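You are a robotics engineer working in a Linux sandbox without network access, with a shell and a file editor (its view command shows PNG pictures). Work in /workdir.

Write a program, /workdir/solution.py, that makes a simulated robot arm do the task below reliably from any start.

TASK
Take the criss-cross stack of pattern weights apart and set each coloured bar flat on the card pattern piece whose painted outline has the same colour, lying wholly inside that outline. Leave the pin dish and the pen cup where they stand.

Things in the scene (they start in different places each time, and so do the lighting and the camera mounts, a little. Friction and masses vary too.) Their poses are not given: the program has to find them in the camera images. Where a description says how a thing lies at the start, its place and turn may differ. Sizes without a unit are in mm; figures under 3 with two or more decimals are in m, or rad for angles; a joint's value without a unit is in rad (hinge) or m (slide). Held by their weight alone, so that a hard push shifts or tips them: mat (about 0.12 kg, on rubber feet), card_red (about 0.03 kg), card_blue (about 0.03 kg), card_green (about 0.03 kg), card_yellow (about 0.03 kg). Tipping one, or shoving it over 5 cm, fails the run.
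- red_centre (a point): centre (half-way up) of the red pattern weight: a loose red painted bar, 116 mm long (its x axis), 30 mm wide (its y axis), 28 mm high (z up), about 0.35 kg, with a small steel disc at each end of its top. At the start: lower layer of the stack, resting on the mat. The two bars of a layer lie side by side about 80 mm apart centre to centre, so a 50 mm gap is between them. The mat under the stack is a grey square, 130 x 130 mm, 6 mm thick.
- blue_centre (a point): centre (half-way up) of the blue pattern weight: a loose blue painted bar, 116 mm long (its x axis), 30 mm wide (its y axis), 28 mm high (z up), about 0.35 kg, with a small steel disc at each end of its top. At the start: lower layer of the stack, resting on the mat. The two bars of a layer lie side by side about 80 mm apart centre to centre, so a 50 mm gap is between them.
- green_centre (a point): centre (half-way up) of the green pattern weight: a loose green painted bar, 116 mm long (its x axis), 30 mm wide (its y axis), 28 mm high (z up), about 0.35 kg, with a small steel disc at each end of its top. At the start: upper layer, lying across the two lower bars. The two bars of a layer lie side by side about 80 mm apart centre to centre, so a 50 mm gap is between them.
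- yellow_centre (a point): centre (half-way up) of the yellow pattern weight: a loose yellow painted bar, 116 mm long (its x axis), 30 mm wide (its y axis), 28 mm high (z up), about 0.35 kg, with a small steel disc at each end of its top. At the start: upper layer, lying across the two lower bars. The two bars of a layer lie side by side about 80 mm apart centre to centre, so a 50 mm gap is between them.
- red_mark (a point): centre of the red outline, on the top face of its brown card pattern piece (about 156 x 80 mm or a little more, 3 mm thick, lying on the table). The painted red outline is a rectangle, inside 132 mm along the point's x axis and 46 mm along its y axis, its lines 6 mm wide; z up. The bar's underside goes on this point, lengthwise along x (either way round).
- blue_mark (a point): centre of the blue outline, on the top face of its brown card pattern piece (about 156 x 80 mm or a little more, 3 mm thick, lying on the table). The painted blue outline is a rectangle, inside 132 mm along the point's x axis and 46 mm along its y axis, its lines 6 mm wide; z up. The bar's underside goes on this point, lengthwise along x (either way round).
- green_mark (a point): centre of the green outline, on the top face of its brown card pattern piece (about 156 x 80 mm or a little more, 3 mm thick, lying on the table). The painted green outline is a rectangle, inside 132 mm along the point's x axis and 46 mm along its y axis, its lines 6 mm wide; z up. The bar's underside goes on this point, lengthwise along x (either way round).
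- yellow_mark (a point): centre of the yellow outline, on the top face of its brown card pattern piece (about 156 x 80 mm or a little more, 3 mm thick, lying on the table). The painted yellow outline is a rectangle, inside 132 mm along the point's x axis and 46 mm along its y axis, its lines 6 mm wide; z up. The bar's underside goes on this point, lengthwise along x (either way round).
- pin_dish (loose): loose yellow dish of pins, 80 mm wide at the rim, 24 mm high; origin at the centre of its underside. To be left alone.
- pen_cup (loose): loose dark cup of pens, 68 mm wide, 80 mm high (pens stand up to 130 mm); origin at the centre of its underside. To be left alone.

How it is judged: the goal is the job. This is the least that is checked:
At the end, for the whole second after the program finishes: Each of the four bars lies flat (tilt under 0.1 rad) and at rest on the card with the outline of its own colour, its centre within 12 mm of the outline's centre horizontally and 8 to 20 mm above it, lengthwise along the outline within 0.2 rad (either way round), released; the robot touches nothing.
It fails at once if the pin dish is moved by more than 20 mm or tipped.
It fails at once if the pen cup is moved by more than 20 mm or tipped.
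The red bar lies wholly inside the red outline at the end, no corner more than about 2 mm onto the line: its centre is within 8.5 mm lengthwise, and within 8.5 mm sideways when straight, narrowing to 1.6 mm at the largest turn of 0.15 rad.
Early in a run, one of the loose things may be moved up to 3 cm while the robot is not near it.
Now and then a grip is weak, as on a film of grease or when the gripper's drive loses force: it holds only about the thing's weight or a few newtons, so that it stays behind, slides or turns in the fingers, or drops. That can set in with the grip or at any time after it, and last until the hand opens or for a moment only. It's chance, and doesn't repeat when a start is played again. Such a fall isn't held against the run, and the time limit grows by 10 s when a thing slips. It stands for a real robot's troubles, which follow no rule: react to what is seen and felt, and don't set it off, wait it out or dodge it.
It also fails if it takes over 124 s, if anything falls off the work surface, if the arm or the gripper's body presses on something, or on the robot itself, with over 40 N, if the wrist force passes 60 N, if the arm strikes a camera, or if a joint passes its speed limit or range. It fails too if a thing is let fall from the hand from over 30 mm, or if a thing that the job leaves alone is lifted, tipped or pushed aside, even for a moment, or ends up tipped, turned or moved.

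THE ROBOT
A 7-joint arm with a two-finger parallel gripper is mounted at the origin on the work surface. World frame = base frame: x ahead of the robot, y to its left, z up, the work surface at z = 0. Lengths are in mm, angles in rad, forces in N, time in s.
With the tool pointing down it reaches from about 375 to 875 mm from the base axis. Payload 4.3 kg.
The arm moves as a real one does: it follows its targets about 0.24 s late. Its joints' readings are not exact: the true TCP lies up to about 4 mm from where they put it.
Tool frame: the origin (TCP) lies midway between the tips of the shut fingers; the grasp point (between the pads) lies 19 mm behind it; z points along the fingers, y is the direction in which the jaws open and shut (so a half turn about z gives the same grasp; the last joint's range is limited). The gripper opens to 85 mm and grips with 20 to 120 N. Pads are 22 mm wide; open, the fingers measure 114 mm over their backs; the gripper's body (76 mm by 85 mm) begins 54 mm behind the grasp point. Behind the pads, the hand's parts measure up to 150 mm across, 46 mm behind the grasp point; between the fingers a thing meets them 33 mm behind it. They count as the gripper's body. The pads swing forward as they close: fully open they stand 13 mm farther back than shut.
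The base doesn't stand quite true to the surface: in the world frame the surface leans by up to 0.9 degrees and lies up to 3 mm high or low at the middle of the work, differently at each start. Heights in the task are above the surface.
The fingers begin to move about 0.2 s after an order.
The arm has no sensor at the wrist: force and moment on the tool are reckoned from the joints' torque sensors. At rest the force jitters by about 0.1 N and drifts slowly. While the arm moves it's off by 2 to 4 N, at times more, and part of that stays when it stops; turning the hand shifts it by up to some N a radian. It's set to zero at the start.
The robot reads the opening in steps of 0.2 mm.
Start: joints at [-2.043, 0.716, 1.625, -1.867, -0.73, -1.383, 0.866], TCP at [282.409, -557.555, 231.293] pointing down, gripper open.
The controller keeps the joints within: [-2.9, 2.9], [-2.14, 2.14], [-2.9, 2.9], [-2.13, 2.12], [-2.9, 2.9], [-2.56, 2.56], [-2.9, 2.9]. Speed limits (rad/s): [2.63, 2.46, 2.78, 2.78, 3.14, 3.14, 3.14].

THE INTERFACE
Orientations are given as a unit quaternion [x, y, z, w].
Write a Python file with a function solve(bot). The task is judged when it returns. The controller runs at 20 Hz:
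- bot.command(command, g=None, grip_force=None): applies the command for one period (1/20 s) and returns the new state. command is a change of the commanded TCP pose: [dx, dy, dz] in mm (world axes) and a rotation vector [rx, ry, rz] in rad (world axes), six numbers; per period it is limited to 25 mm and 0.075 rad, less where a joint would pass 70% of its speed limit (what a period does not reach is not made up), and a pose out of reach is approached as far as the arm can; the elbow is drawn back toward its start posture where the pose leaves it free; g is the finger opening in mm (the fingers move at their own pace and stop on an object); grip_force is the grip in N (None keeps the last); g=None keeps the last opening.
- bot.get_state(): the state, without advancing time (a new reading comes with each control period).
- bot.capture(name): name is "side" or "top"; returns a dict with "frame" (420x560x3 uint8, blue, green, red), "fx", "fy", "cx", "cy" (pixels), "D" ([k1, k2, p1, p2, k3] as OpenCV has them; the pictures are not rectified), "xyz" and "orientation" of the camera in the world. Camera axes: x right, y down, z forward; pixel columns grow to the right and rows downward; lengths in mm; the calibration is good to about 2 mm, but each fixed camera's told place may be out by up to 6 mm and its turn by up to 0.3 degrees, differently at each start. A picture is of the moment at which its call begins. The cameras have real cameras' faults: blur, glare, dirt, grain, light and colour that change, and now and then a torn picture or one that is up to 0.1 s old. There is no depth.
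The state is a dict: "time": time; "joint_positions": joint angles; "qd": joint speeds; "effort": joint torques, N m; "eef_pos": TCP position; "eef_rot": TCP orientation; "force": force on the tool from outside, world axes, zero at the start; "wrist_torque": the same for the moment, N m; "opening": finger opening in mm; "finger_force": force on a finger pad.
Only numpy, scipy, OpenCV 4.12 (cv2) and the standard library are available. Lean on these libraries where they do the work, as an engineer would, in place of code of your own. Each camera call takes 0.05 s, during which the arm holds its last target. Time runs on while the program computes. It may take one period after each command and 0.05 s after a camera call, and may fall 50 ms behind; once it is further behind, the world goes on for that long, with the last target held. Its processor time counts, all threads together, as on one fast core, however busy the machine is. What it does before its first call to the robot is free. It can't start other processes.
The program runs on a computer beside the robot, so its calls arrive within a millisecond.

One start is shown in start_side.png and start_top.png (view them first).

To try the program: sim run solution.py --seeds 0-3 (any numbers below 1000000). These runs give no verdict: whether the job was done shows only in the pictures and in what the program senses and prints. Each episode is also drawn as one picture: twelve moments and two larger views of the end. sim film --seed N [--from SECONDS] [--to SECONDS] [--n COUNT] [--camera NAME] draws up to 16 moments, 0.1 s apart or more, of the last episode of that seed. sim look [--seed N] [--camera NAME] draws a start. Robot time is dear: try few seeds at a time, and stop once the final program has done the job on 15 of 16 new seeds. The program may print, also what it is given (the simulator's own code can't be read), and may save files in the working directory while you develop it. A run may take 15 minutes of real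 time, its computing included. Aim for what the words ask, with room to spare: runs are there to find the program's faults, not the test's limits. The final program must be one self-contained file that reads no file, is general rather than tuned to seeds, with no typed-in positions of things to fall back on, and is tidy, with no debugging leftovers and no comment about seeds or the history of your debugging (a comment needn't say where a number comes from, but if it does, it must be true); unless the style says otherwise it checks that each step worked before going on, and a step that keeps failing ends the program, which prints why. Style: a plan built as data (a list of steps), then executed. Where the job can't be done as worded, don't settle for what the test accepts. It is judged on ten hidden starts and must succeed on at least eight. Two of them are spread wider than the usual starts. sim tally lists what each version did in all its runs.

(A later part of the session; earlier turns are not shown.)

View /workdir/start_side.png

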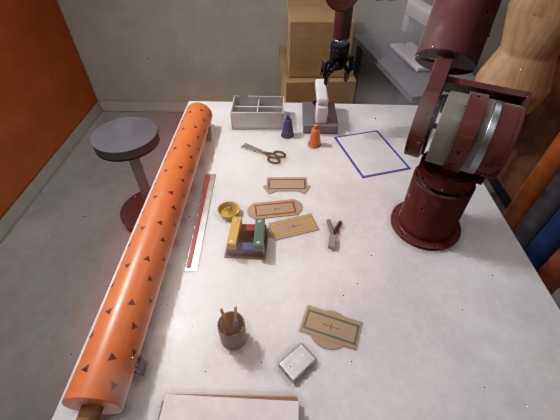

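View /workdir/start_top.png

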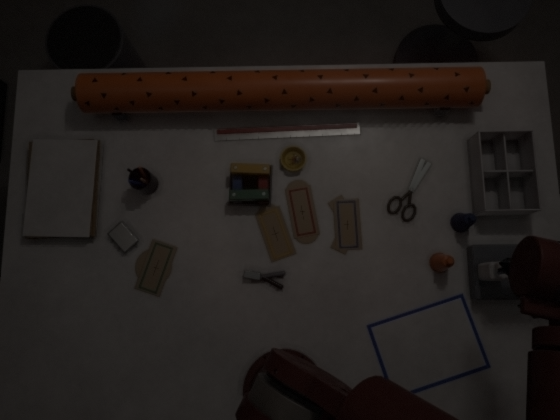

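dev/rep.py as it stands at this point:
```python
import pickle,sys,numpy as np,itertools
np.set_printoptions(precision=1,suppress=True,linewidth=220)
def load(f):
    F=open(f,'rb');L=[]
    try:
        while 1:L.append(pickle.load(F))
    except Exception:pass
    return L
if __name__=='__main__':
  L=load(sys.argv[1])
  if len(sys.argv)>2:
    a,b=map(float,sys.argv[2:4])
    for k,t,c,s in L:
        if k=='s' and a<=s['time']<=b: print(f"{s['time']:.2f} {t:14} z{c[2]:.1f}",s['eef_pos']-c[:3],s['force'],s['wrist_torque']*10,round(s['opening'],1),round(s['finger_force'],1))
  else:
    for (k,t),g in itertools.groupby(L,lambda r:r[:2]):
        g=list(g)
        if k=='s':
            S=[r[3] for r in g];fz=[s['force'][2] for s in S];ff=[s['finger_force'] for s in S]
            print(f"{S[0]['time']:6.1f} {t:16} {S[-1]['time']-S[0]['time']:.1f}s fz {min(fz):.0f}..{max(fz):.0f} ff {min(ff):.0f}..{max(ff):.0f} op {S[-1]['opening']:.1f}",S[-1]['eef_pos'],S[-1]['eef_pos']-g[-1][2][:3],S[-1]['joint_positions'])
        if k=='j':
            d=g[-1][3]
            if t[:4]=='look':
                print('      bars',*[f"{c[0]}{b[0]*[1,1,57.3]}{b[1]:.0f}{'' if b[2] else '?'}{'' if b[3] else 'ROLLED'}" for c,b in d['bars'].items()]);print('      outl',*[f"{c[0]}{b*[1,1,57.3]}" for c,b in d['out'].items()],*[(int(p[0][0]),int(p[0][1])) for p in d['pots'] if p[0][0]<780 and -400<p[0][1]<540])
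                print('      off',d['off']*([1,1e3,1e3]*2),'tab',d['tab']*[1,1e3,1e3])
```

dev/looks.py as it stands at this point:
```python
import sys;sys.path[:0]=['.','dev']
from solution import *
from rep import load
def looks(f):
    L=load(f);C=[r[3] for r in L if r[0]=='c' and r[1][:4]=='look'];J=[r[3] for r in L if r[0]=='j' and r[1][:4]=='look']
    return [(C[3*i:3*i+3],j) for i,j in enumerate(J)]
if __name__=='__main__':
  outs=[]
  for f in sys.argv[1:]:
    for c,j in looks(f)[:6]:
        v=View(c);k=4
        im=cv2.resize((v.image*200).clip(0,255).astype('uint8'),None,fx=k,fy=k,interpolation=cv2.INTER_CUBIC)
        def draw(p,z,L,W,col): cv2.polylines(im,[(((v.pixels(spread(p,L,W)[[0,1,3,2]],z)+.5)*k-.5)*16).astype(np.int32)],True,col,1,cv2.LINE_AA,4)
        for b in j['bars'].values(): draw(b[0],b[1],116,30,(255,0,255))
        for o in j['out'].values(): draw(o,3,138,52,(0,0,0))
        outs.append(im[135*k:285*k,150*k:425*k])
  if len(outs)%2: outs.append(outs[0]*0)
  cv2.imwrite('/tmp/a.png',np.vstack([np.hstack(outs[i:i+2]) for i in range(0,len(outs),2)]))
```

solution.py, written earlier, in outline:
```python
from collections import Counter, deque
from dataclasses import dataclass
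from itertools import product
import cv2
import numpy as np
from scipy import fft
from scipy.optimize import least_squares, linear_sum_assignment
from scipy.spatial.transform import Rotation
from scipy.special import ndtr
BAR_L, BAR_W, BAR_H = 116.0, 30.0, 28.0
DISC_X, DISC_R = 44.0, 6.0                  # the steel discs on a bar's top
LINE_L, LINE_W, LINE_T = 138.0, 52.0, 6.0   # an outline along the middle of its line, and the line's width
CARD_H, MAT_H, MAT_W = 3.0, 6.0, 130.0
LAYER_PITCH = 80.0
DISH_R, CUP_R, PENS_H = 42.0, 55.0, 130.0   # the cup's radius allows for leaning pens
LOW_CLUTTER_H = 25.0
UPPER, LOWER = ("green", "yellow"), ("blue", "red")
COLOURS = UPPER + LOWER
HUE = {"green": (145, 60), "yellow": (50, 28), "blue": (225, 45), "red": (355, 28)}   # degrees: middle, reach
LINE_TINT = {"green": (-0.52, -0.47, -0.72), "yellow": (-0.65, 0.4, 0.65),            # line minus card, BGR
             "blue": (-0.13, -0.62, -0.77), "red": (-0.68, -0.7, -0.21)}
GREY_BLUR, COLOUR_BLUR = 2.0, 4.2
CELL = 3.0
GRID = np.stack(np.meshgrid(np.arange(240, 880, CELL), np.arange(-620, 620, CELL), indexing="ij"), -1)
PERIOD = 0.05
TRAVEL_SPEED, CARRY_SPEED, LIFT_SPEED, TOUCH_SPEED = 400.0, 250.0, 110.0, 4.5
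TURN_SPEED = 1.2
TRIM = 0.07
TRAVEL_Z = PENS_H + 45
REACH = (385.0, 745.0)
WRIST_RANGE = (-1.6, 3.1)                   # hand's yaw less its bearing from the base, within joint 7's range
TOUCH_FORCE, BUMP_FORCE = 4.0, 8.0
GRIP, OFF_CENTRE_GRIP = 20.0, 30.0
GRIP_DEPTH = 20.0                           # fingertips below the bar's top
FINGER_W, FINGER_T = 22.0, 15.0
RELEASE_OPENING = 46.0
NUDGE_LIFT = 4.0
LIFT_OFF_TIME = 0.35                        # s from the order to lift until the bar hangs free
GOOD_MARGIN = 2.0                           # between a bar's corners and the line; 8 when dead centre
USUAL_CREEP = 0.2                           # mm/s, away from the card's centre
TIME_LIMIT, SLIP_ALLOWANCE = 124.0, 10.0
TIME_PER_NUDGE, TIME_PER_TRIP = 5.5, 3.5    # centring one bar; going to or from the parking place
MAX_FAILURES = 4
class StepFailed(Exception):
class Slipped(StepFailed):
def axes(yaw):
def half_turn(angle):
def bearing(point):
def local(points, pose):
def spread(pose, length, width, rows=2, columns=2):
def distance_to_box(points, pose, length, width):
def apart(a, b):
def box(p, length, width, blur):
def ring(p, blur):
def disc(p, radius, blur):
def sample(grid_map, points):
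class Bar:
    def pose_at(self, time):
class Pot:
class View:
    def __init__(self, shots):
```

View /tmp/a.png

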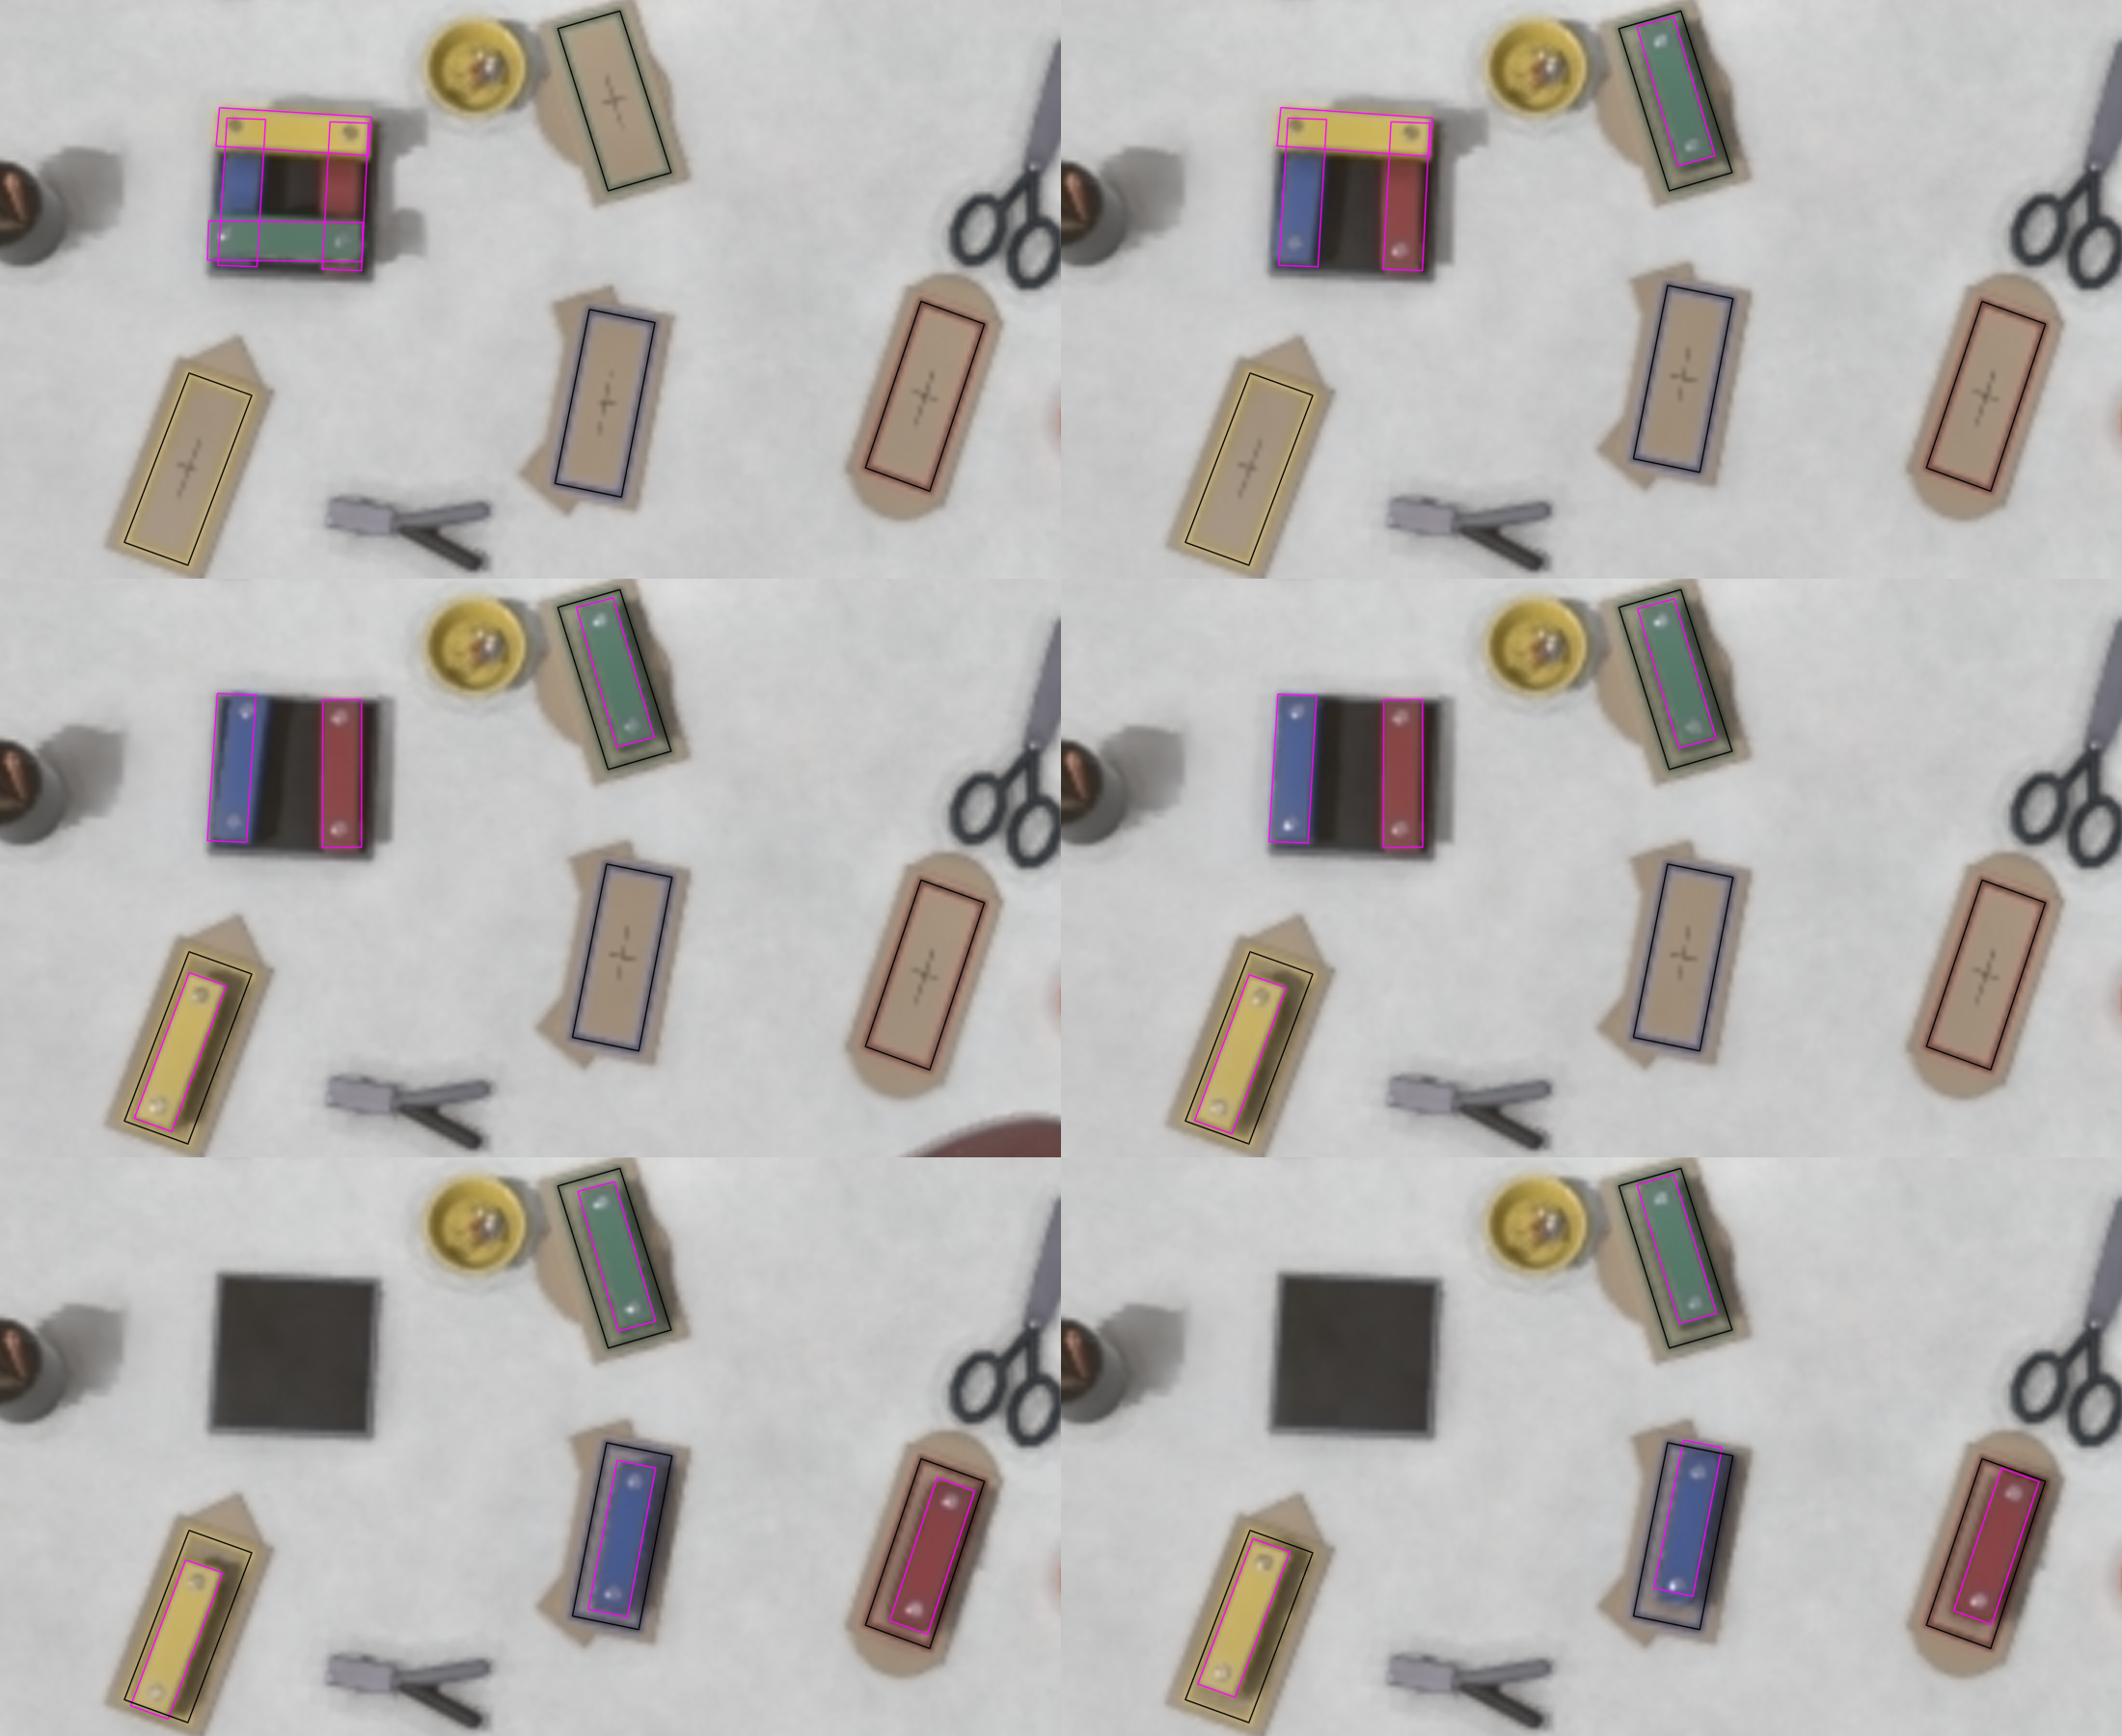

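```bash
cd /workdir; python3 dev/rep.py data/r2208277_20675.pk 120.5 121.5; echo; python3 dev/rep.py data/r2208276_20676.pk 73.1 74.8; echo; python3 dev/rep.py data/r2208277_20675.pk 61.6 62.5
cat > dev/discs.py <<'E'
import sys,glob;sys.path[:0]=['dev','.']
from solution import *
from looks import looks
np.set_printoptions(precision=1,suppress=True,linewidth=200)
def find_discs(view,pose,top):
    lattice=np.stack(np.meshgrid(np.arange(-70,71.),np.arange(-26,27.),indexing='ij'),-1)
    uv=view.pixels(lattice@axes(pose[2])+pose[:2],top).astype(np.float32)
    im=cv2.remap(view.image,uv,None,cv2.INTER_CUBIC)
    face=np.median(im[45:96,18:35],(0,1))
    k=np.stack(np.meshgrid(*[np.arange(-13,14.)]*2),-1)
    core=disc(k,5,2.);rim=disc(k,12,.7)-disc(k,8.5,.7)
    d=STEEL-face
    f=cv2.filter2D((im@d/(d@d)).astype('f'),-1,core/core.sum()-rim/rim.sum())
    P=[];S=[]
    for x in(-DISC_X,DISC_X):
        m=np.where(np.linalg.norm(lattice-[x,0],axis=-1)<9,f,-9);i=np.unravel_index(m.argmax(),m.shape)
        w=np.maximum(m-.75*m[i],0)*(np.linalg.norm(lattice-lattice[i],axis=-1)<5)+1e-9*(m==m[i]);P.append((lattice*w[...,None]).sum((0,1))/w.sum());S.append(m[i])
    return np.array(P),np.array(S),im
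STEEL=0.75
T=[];R=[]
for f in sorted(glob.glob('data/r*.pk'))+['data/old/r2182358_9618.pk','data/old/r2182365_9621.pk',glob.glob('data/old/r2199*')[0]]:
    for n,(c,j) in enumerate(looks(f)[:6]):
        v=View(c)
        for col,b in j['bars'].items():
            if not b[2] or (col in LOWER and b[1]==34 and max(x[1] for x in j['bars'].values())>50): continue
            P,S,im=find_discs(v,b[0],b[1]);R.append([*P.mean(0),P[1,0]-P[0,0],P[1,1]-P[0,1],*S,COLOURS.index(col)])
            im=cv2.resize((im*200).clip(0,255).astype('uint8'),None,fx=2,fy=2)
            for p in P: cv2.circle(im,(int((p[1]+26.5)*2),int((p[0]+70.5)*2)),1,(255,0,255),-1)
            cv2.rectangle(im,(23,25),(83,257),(0,0,0));T.append(im)
R=np.array(R)
for i,c in enumerate(COLOURS): r=R[R[:,-1]==i];print(c,len(r),'mean',r.mean(0)[:4],'sd',r.std(0)[:4],'max',abs(r-r.mean(0)).max(0)[:4],'S',np.percentile(r[:,4:6],[0,50])*100)
T+=[T[0]*0]*(-len(T)%19);cv2.imwrite('/tmp/a.png',np.vstack([np.hstack(T[i:i+19]) for i in range(0,len(T),19)]))
E
OMP_NUM_THREADS=1 python3 dev/discs.py
```

View /tmp/a.png

```text
120.51 grasp:red      z3.8 [-1.   0.2  4.1] [-1.4 -2.5 -0.4] [-8.1  4.2  4. ] 52.0 0.0
120.56 grasp:red      z3.8 [-1.1  0.3  2.6] [-2.  -2.9 -1.1] [-10.5   5.6   5.2] 52.0 0.0
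120.61 grasp:red      z3.8 [-1.1  0.4  1.7] [-2.2 -2.  -0.6] [-7.2  6.4  5.2] 52.0 0.0
120.66 grasp:red      z3.8 [-0.9  0.4  1.2] [-2.2 -2.  -0.1] [-5.8  6.7  5.2] 52.0 0.0
120.71 grasp:red      z3.8 [-0.7  0.3  1. ] [-1.8 -1.4 -0.1] [-4.6  5.6  4.3] 52.0 0.0
120.76 grasp:red      z3.8 [-0.5  0.2  0.9] [-1.8 -1.2 -0.4] [-4.6  6.   4.5] 52.0 0.0
120.81 grasp:red      z3.8 [-0.4  0.2  0.8] [-2.1 -1.1 -0.3] [-3.8  6.4  4.7] 52.0 0.0
120.86 grasp:red      z3.8 [-0.5  0.1  0.6] [-2.  -0.7 -0.5] [-2.6  6.4  4.5] 46.1 0.0
120.91 grasp:red      z3.8 [-0.5  0.1  0.5] [-2.1 -1.  -0.8] [-4.3  6.2  4.6] 38.8 0.0
120.96 grasp:red      z3.8 [-0.6  0.1  0.4] [-1.9  0.   1.2] [-0.7  5.1  4.8] 31.4 1.1
121.01 grasp:red      z3.8 [-0.6 -0.   0.4] [-6.6  4.1 37.9] [10.1 13.4  4.4] 29.6 25.4
121.06 grasp:red      z3.8 [-0.5 -0.1  0.3] [-9.   6.9 50.6] [15.  17.   3.8] 29.6 26.9
121.11 lift:red       z4.1 [-0.5 -0.1 -0.1] [-8.8  8.2 54.3] [17.1 16.9  3.9] 29.6 27.4
121.16 lift:red       z5.1 [-0.5 -0.1 -1.2] [-9.1  7.6 59.4] [16.1 16.6  3.4] 29.6 28.1
121.21 lift:red       z6.5 [-0.4 -0.1 -2.6] [-9.7  6.6 55.1] [13.8 17.3  2.5] 29.6 27.7
121.26 lift:red       z7.5 [-0.4 -0.1 -3.5] [-10.6   3.   44.7] [ 5.3 19.7  3.8] 29.6 26.5
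121.31 lift:red       z7.8 [-0.3 -0.1 -3.8] [-4.6 -2.9 10.3] [-6.8  9.7  3.8] 29.6 22.1
121.36 lift:red       z7.8 [-0.1  0.1 -3.6] [-1.4 -2.  -5.2] [-7.1  4.3  3.8] 29.6 20.1
121.41 lift:red       z7.8 [ 0.2  0.5 -3.4] [-1.1 -1.9 -5.1] [-6.7  3.   2.9] 29.6 20.2
121.46 lift:red       z7.8 [ 0.6  0.7 -3.1] [-0.7 -2.2 -4.3] [-6.   3.2  3.3] 29.6 20.2

73.13 lift:blue      z15.2 [-0.7 -0.5 -2.1] [-5.2 -1.2 -4.7] [-1.4  7.8 -7.9] 29.6 20.1
73.18 carry:blue     z15.2 [-0.5 -0.2 -1.6] [-6.  -0.6 -4.3] [-1.1  9.  -9.4] 29.6 20.1
73.23 carry:blue     z15.2 [ 0.9  1.3 -1. ] [-6.8 -1.5 -4.7] [ -1.6  10.  -10.4] 29.6 20.1
73.28 carry:blue     z15.2 [ 2.6  3.1 -0.5] [-7.1 -0.9 -4.4] [ -1.   10.5 -11.6] 29.6 20.1
73.33 carry:blue     z15.2 [ 3.1  4.  -0.2] [-7.5 -1.2 -4. ] [ -2.2  11.4 -12.1] 29.6 20.2
73.38 carry:blue     z15.2 [ 2.5  4.  -0.1] [-6.9 -1.6 -4. ] [ -2.8  10.4 -10.7] 29.6 20.2
73.43 carry:blue     z15.2 [ 1.4  3.8 -0.1] [-6.5 -0.7 -3.9] [ -2.2  10.  -10.3] 29.6 20.2
73.48 carry:blue     z15.2 [ 0.3  3.3 -0.2] [-6.6 -0.4 -4.4] [ -0.6  10.  -10.6] 29.6 20.1
73.53 set_down:blue  z15.0 [-0.5  2.7  0. ] [-6.9 -1.1 -3.8] [ -2.7  10.6 -10.3] 29.6 20.1
73.58 set_down:blue  z14.8 [-1.   2.2  0.2] [-6.4 -1.  -4.5] [-1.6  9.5 -9.7] 29.6 20.1
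73.63 set_down:blue  z14.6 [-1.3  1.8  0.4] [-5.9 -1.6 -3.8] [-3.6  9.2 -8.7] 29.6 20.1
73.68 set_down:blue  z14.3 [-1.3  1.5  0.6] [-6.1 -1.3 -3.2] [-4.1  9.9 -9.2] 29.6 20.1
73.73 set_down:blue  z14.1 [-1.4  1.4  0.9] [-6.4 -0.6 -3.4] [ -2.8  10.2 -10.2] 29.6 20.1
73.78 set_down:blue  z13.9 [-1.3  1.1  1.1] [-6.  -0.5 -4.1] [-1.5  9.1 -9.2] 29.6 20.1
73.83 set_down:blue  z13.7 [-0.9  0.7  1.4] [-7.8 -0.7 -4. ] [ -1.8  11.8 -12.2] 29.6 20.1
73.88 set_down:blue  z13.4 [-0.5  0.2  1.6] [-7.3 -0.7 -3.8] [ -1.9  11.3 -11.8] 29.6 20.1
73.93 set_down:blue  z13.2 [-0.4 -0.3  1.9] [-8.1 -1.1 -3.4] [ -3.3  12.7 -12.8] 29.6 20.1
73.98 set_down:blue  z13.0 [-0.3 -0.7  2.2] [-8.  -1.2 -4.3] [ -1.9  12.  -12.5] 29.6 20.2
74.03 set_down:blue  z12.8 [-0.1 -1.   2.4] [-7.5 -0.6 -4.3] [ -1.   11.4 -12.2] 29.6 20.2
74.08 set_down:blue  z12.5 [ 0.  -1.1  2.5] [-7.2 -0.6 -4.2] [ -1.   10.7 -11.6] 29.6 20.2
74.13 set_down:blue  z12.3 [ 0.  -1.1  2.5] [-7.2 -0.9 -4.3] [ -1.4  10.9 -11.5] 29.6 20.2
74.18 set_down:blue  z12.1 [-0.1 -1.   2.2] [-7.6 -0.2 -3.5] [ -1.5  11.9 -12.5] 29.6 20.2
74.23 set_down:blue  z11.9 [-0.4 -0.9  1.8] [-7.2 -0.7 -3.5] [ -2.7  11.3 -11.4] 29.6 20.2
74.28 set_down:blue  z11.6 [-0.7 -0.9  1.5] [-7.4 -1.3 -3.8] [ -3.2  11.5 -11.2] 29.6 20.2
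74.33 set_down:blue  z11.4 [-0.9 -0.8  1.1] [-7.5  0.1 -3.7] [ -1.2  11.8 -12.5] 29.6 20.2
74.38 set_down:blue  z11.2 [-1.1 -0.8  0.9] [-8.5  0.1 18.9] [  2.1  13.3 -11.4] 29.6 23.0
74.43 set_down:blue  z14.6 [-1.1 -0.8 -2.6] [-10.6   6.3  54.8] [ 13.9  16.7 -12.8] 29.6 27.4
74.48 release:blue   z14.6 [-1.1 -0.8 -2.6] [-10.5   6.9  54.2] [ 14.9  16.7 -12.8] 29.6 27.4
74.53 release:blue   z14.6 [-1.1 -0.8 -2.6] [-10.5   7.   54.3] [ 15.   16.8 -12.9] 29.6 27.4
74.58 release:blue   z14.6 [-1.1 -0.8 -2.6] [-10.4   7.   53.2] [ 14.8  16.8 -12.7] 29.6 27.3
74.63 release:blue   z14.6 [-1.1 -0.8 -2.6] [-10.7   6.3  37.5] [ 13.4  17.3 -12.8] 29.6 25.4
74.68 release:blue   z14.6 [-1.2 -0.9 -2.6] [-7.2 -2.   0.9] [ -3.8  11.1 -10.9] 35.4 0.0
74.73 release:blue   z14.6 [-1.2 -0.9 -2.6] [-7.2 -2.6  0.8] [ -5.1  11.2 -10.5] 42.8 0.0
74.78 release:blue   z17.4 [-1.2 -0.9 -5.3] [-7.2 -2.8  0.3] [ -4.7  10.9 -10. ] 45.9 0.0

61.63 set_down:blue  z8.2 [0.  0.  0.5] [-1.5 -3.1 -2.7] [-7.6  5.5  5.3] 29.6 22.0
61.68 set_down:blue  z7.9 [0.  0.  0.5] [-1.5 -3.  -2.6] [-7.5  5.1  5.1] 29.6 22.0
61.73 set_down:blue  z7.7 [0.  0.  0.5] [-2.  -3.  -3.4] [-8.7  6.6  6.4] 29.6 22.0
61.78 set_down:blue  z7.5 [0.  0.  0.5] [-2.  -3.2 -2.9] [-8.4  6.8  6.3] 29.6 22.0
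61.83 set_down:blue  z7.3 [0.  0.  0.5] [-2.1 -3.6 -3.1] [-10.2   6.7   6.8] 29.6 22.0
61.88 set_down:blue  z7.0 [0.  0.  0.5] [-1.2 -3.4 -3.1] [-9.2  4.3  4.9] 29.6 22.0
61.93 set_down:blue  z6.8 [0.  0.  0.5] [-1.3 -3.3 -3. ] [-9.1  4.4  5. ] 29.6 22.0
61.98 set_down:blue  z6.6 [0.  0.  0.5] [-1.2 -3.2 -3.3] [-8.9  4.   4.7] 29.6 22.0
62.03 set_down:blue  z6.4 [0.  0.  0.5] [-1.8 -3.8 -2.5] [-11.2   5.1   6. ] 29.6 22.1
62.08 set_down:blue  z6.1 [-0.  -0.   0.6] [-4.4 -1.  21.2] [-4.8  8.7  6.4] 29.6 25.2
62.13 set_down:blue  z9.2 [-0.  -0.  -2.6] [-3.2  5.1 40.1] [7.6 5.7 5.7] 29.6 27.6
62.18 release:blue   z9.2 [-0.  -0.  -2.6] [-3.2  5.  39.7] [7.4 5.8 5.9] 29.6 27.6
62.23 release:blue   z9.2 [-0.  -0.  -2.6] [-3.   4.5 39.7] [6.5 5.3 5.8] 29.6 27.6
62.28 release:blue   z9.2 [-0.  -0.  -2.6] [-3.   4.4 39.7] [6.6 5.4 5.6] 29.6 27.6
62.33 release:blue   z9.2 [-0.  -0.  -2.6] [-3.   4.5 39.8] [6.7 5.4 5.8] 29.6 27.6
62.38 release:blue   z9.2 [-0.1 -0.  -2.6] [-1.4 -2.7  0.5] [-8.7  4.9  5.4] 35.4 0.0
62.43 release:blue   z9.2 [-0.1 -0.  -2.6] [-1.3 -2.6  0.2] [-8.3  4.3  4.8] 42.8 0.0
62.48 release:blue   z12.0 [-0.1 -0.  -5.4] [-1.6 -2.9  0.1] [-8.8  5.   5.3] 45.9 0.0
green 35 mean [-0.4  0.2 87.8  0.4] sd [1.6 1.  0.5 1.4] max [4.9 2.4 1.1 5.9] S [31.2 66.8]
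yellow 32 mean [ 0.7  0.3 86.6 -0.5] sd [1.8 1.3 1.6 2.4] max [ 4.7  2.8  8.5 12.9] S [ 9.9 21.9]
blue 16 mean [-0.4 -0.2 87.9 -0.3] sd [1.9 2.1 0.5 0.7] max [7.  5.9 1.2 1.6] S [33.4 73.2]
red 16 mean [ 0.1 -0.1 87.7  0.3] sd [0.6 2.  0.4 0.5] max [1.8 5.  0.9 0.8] S [47.9 60.9]
```

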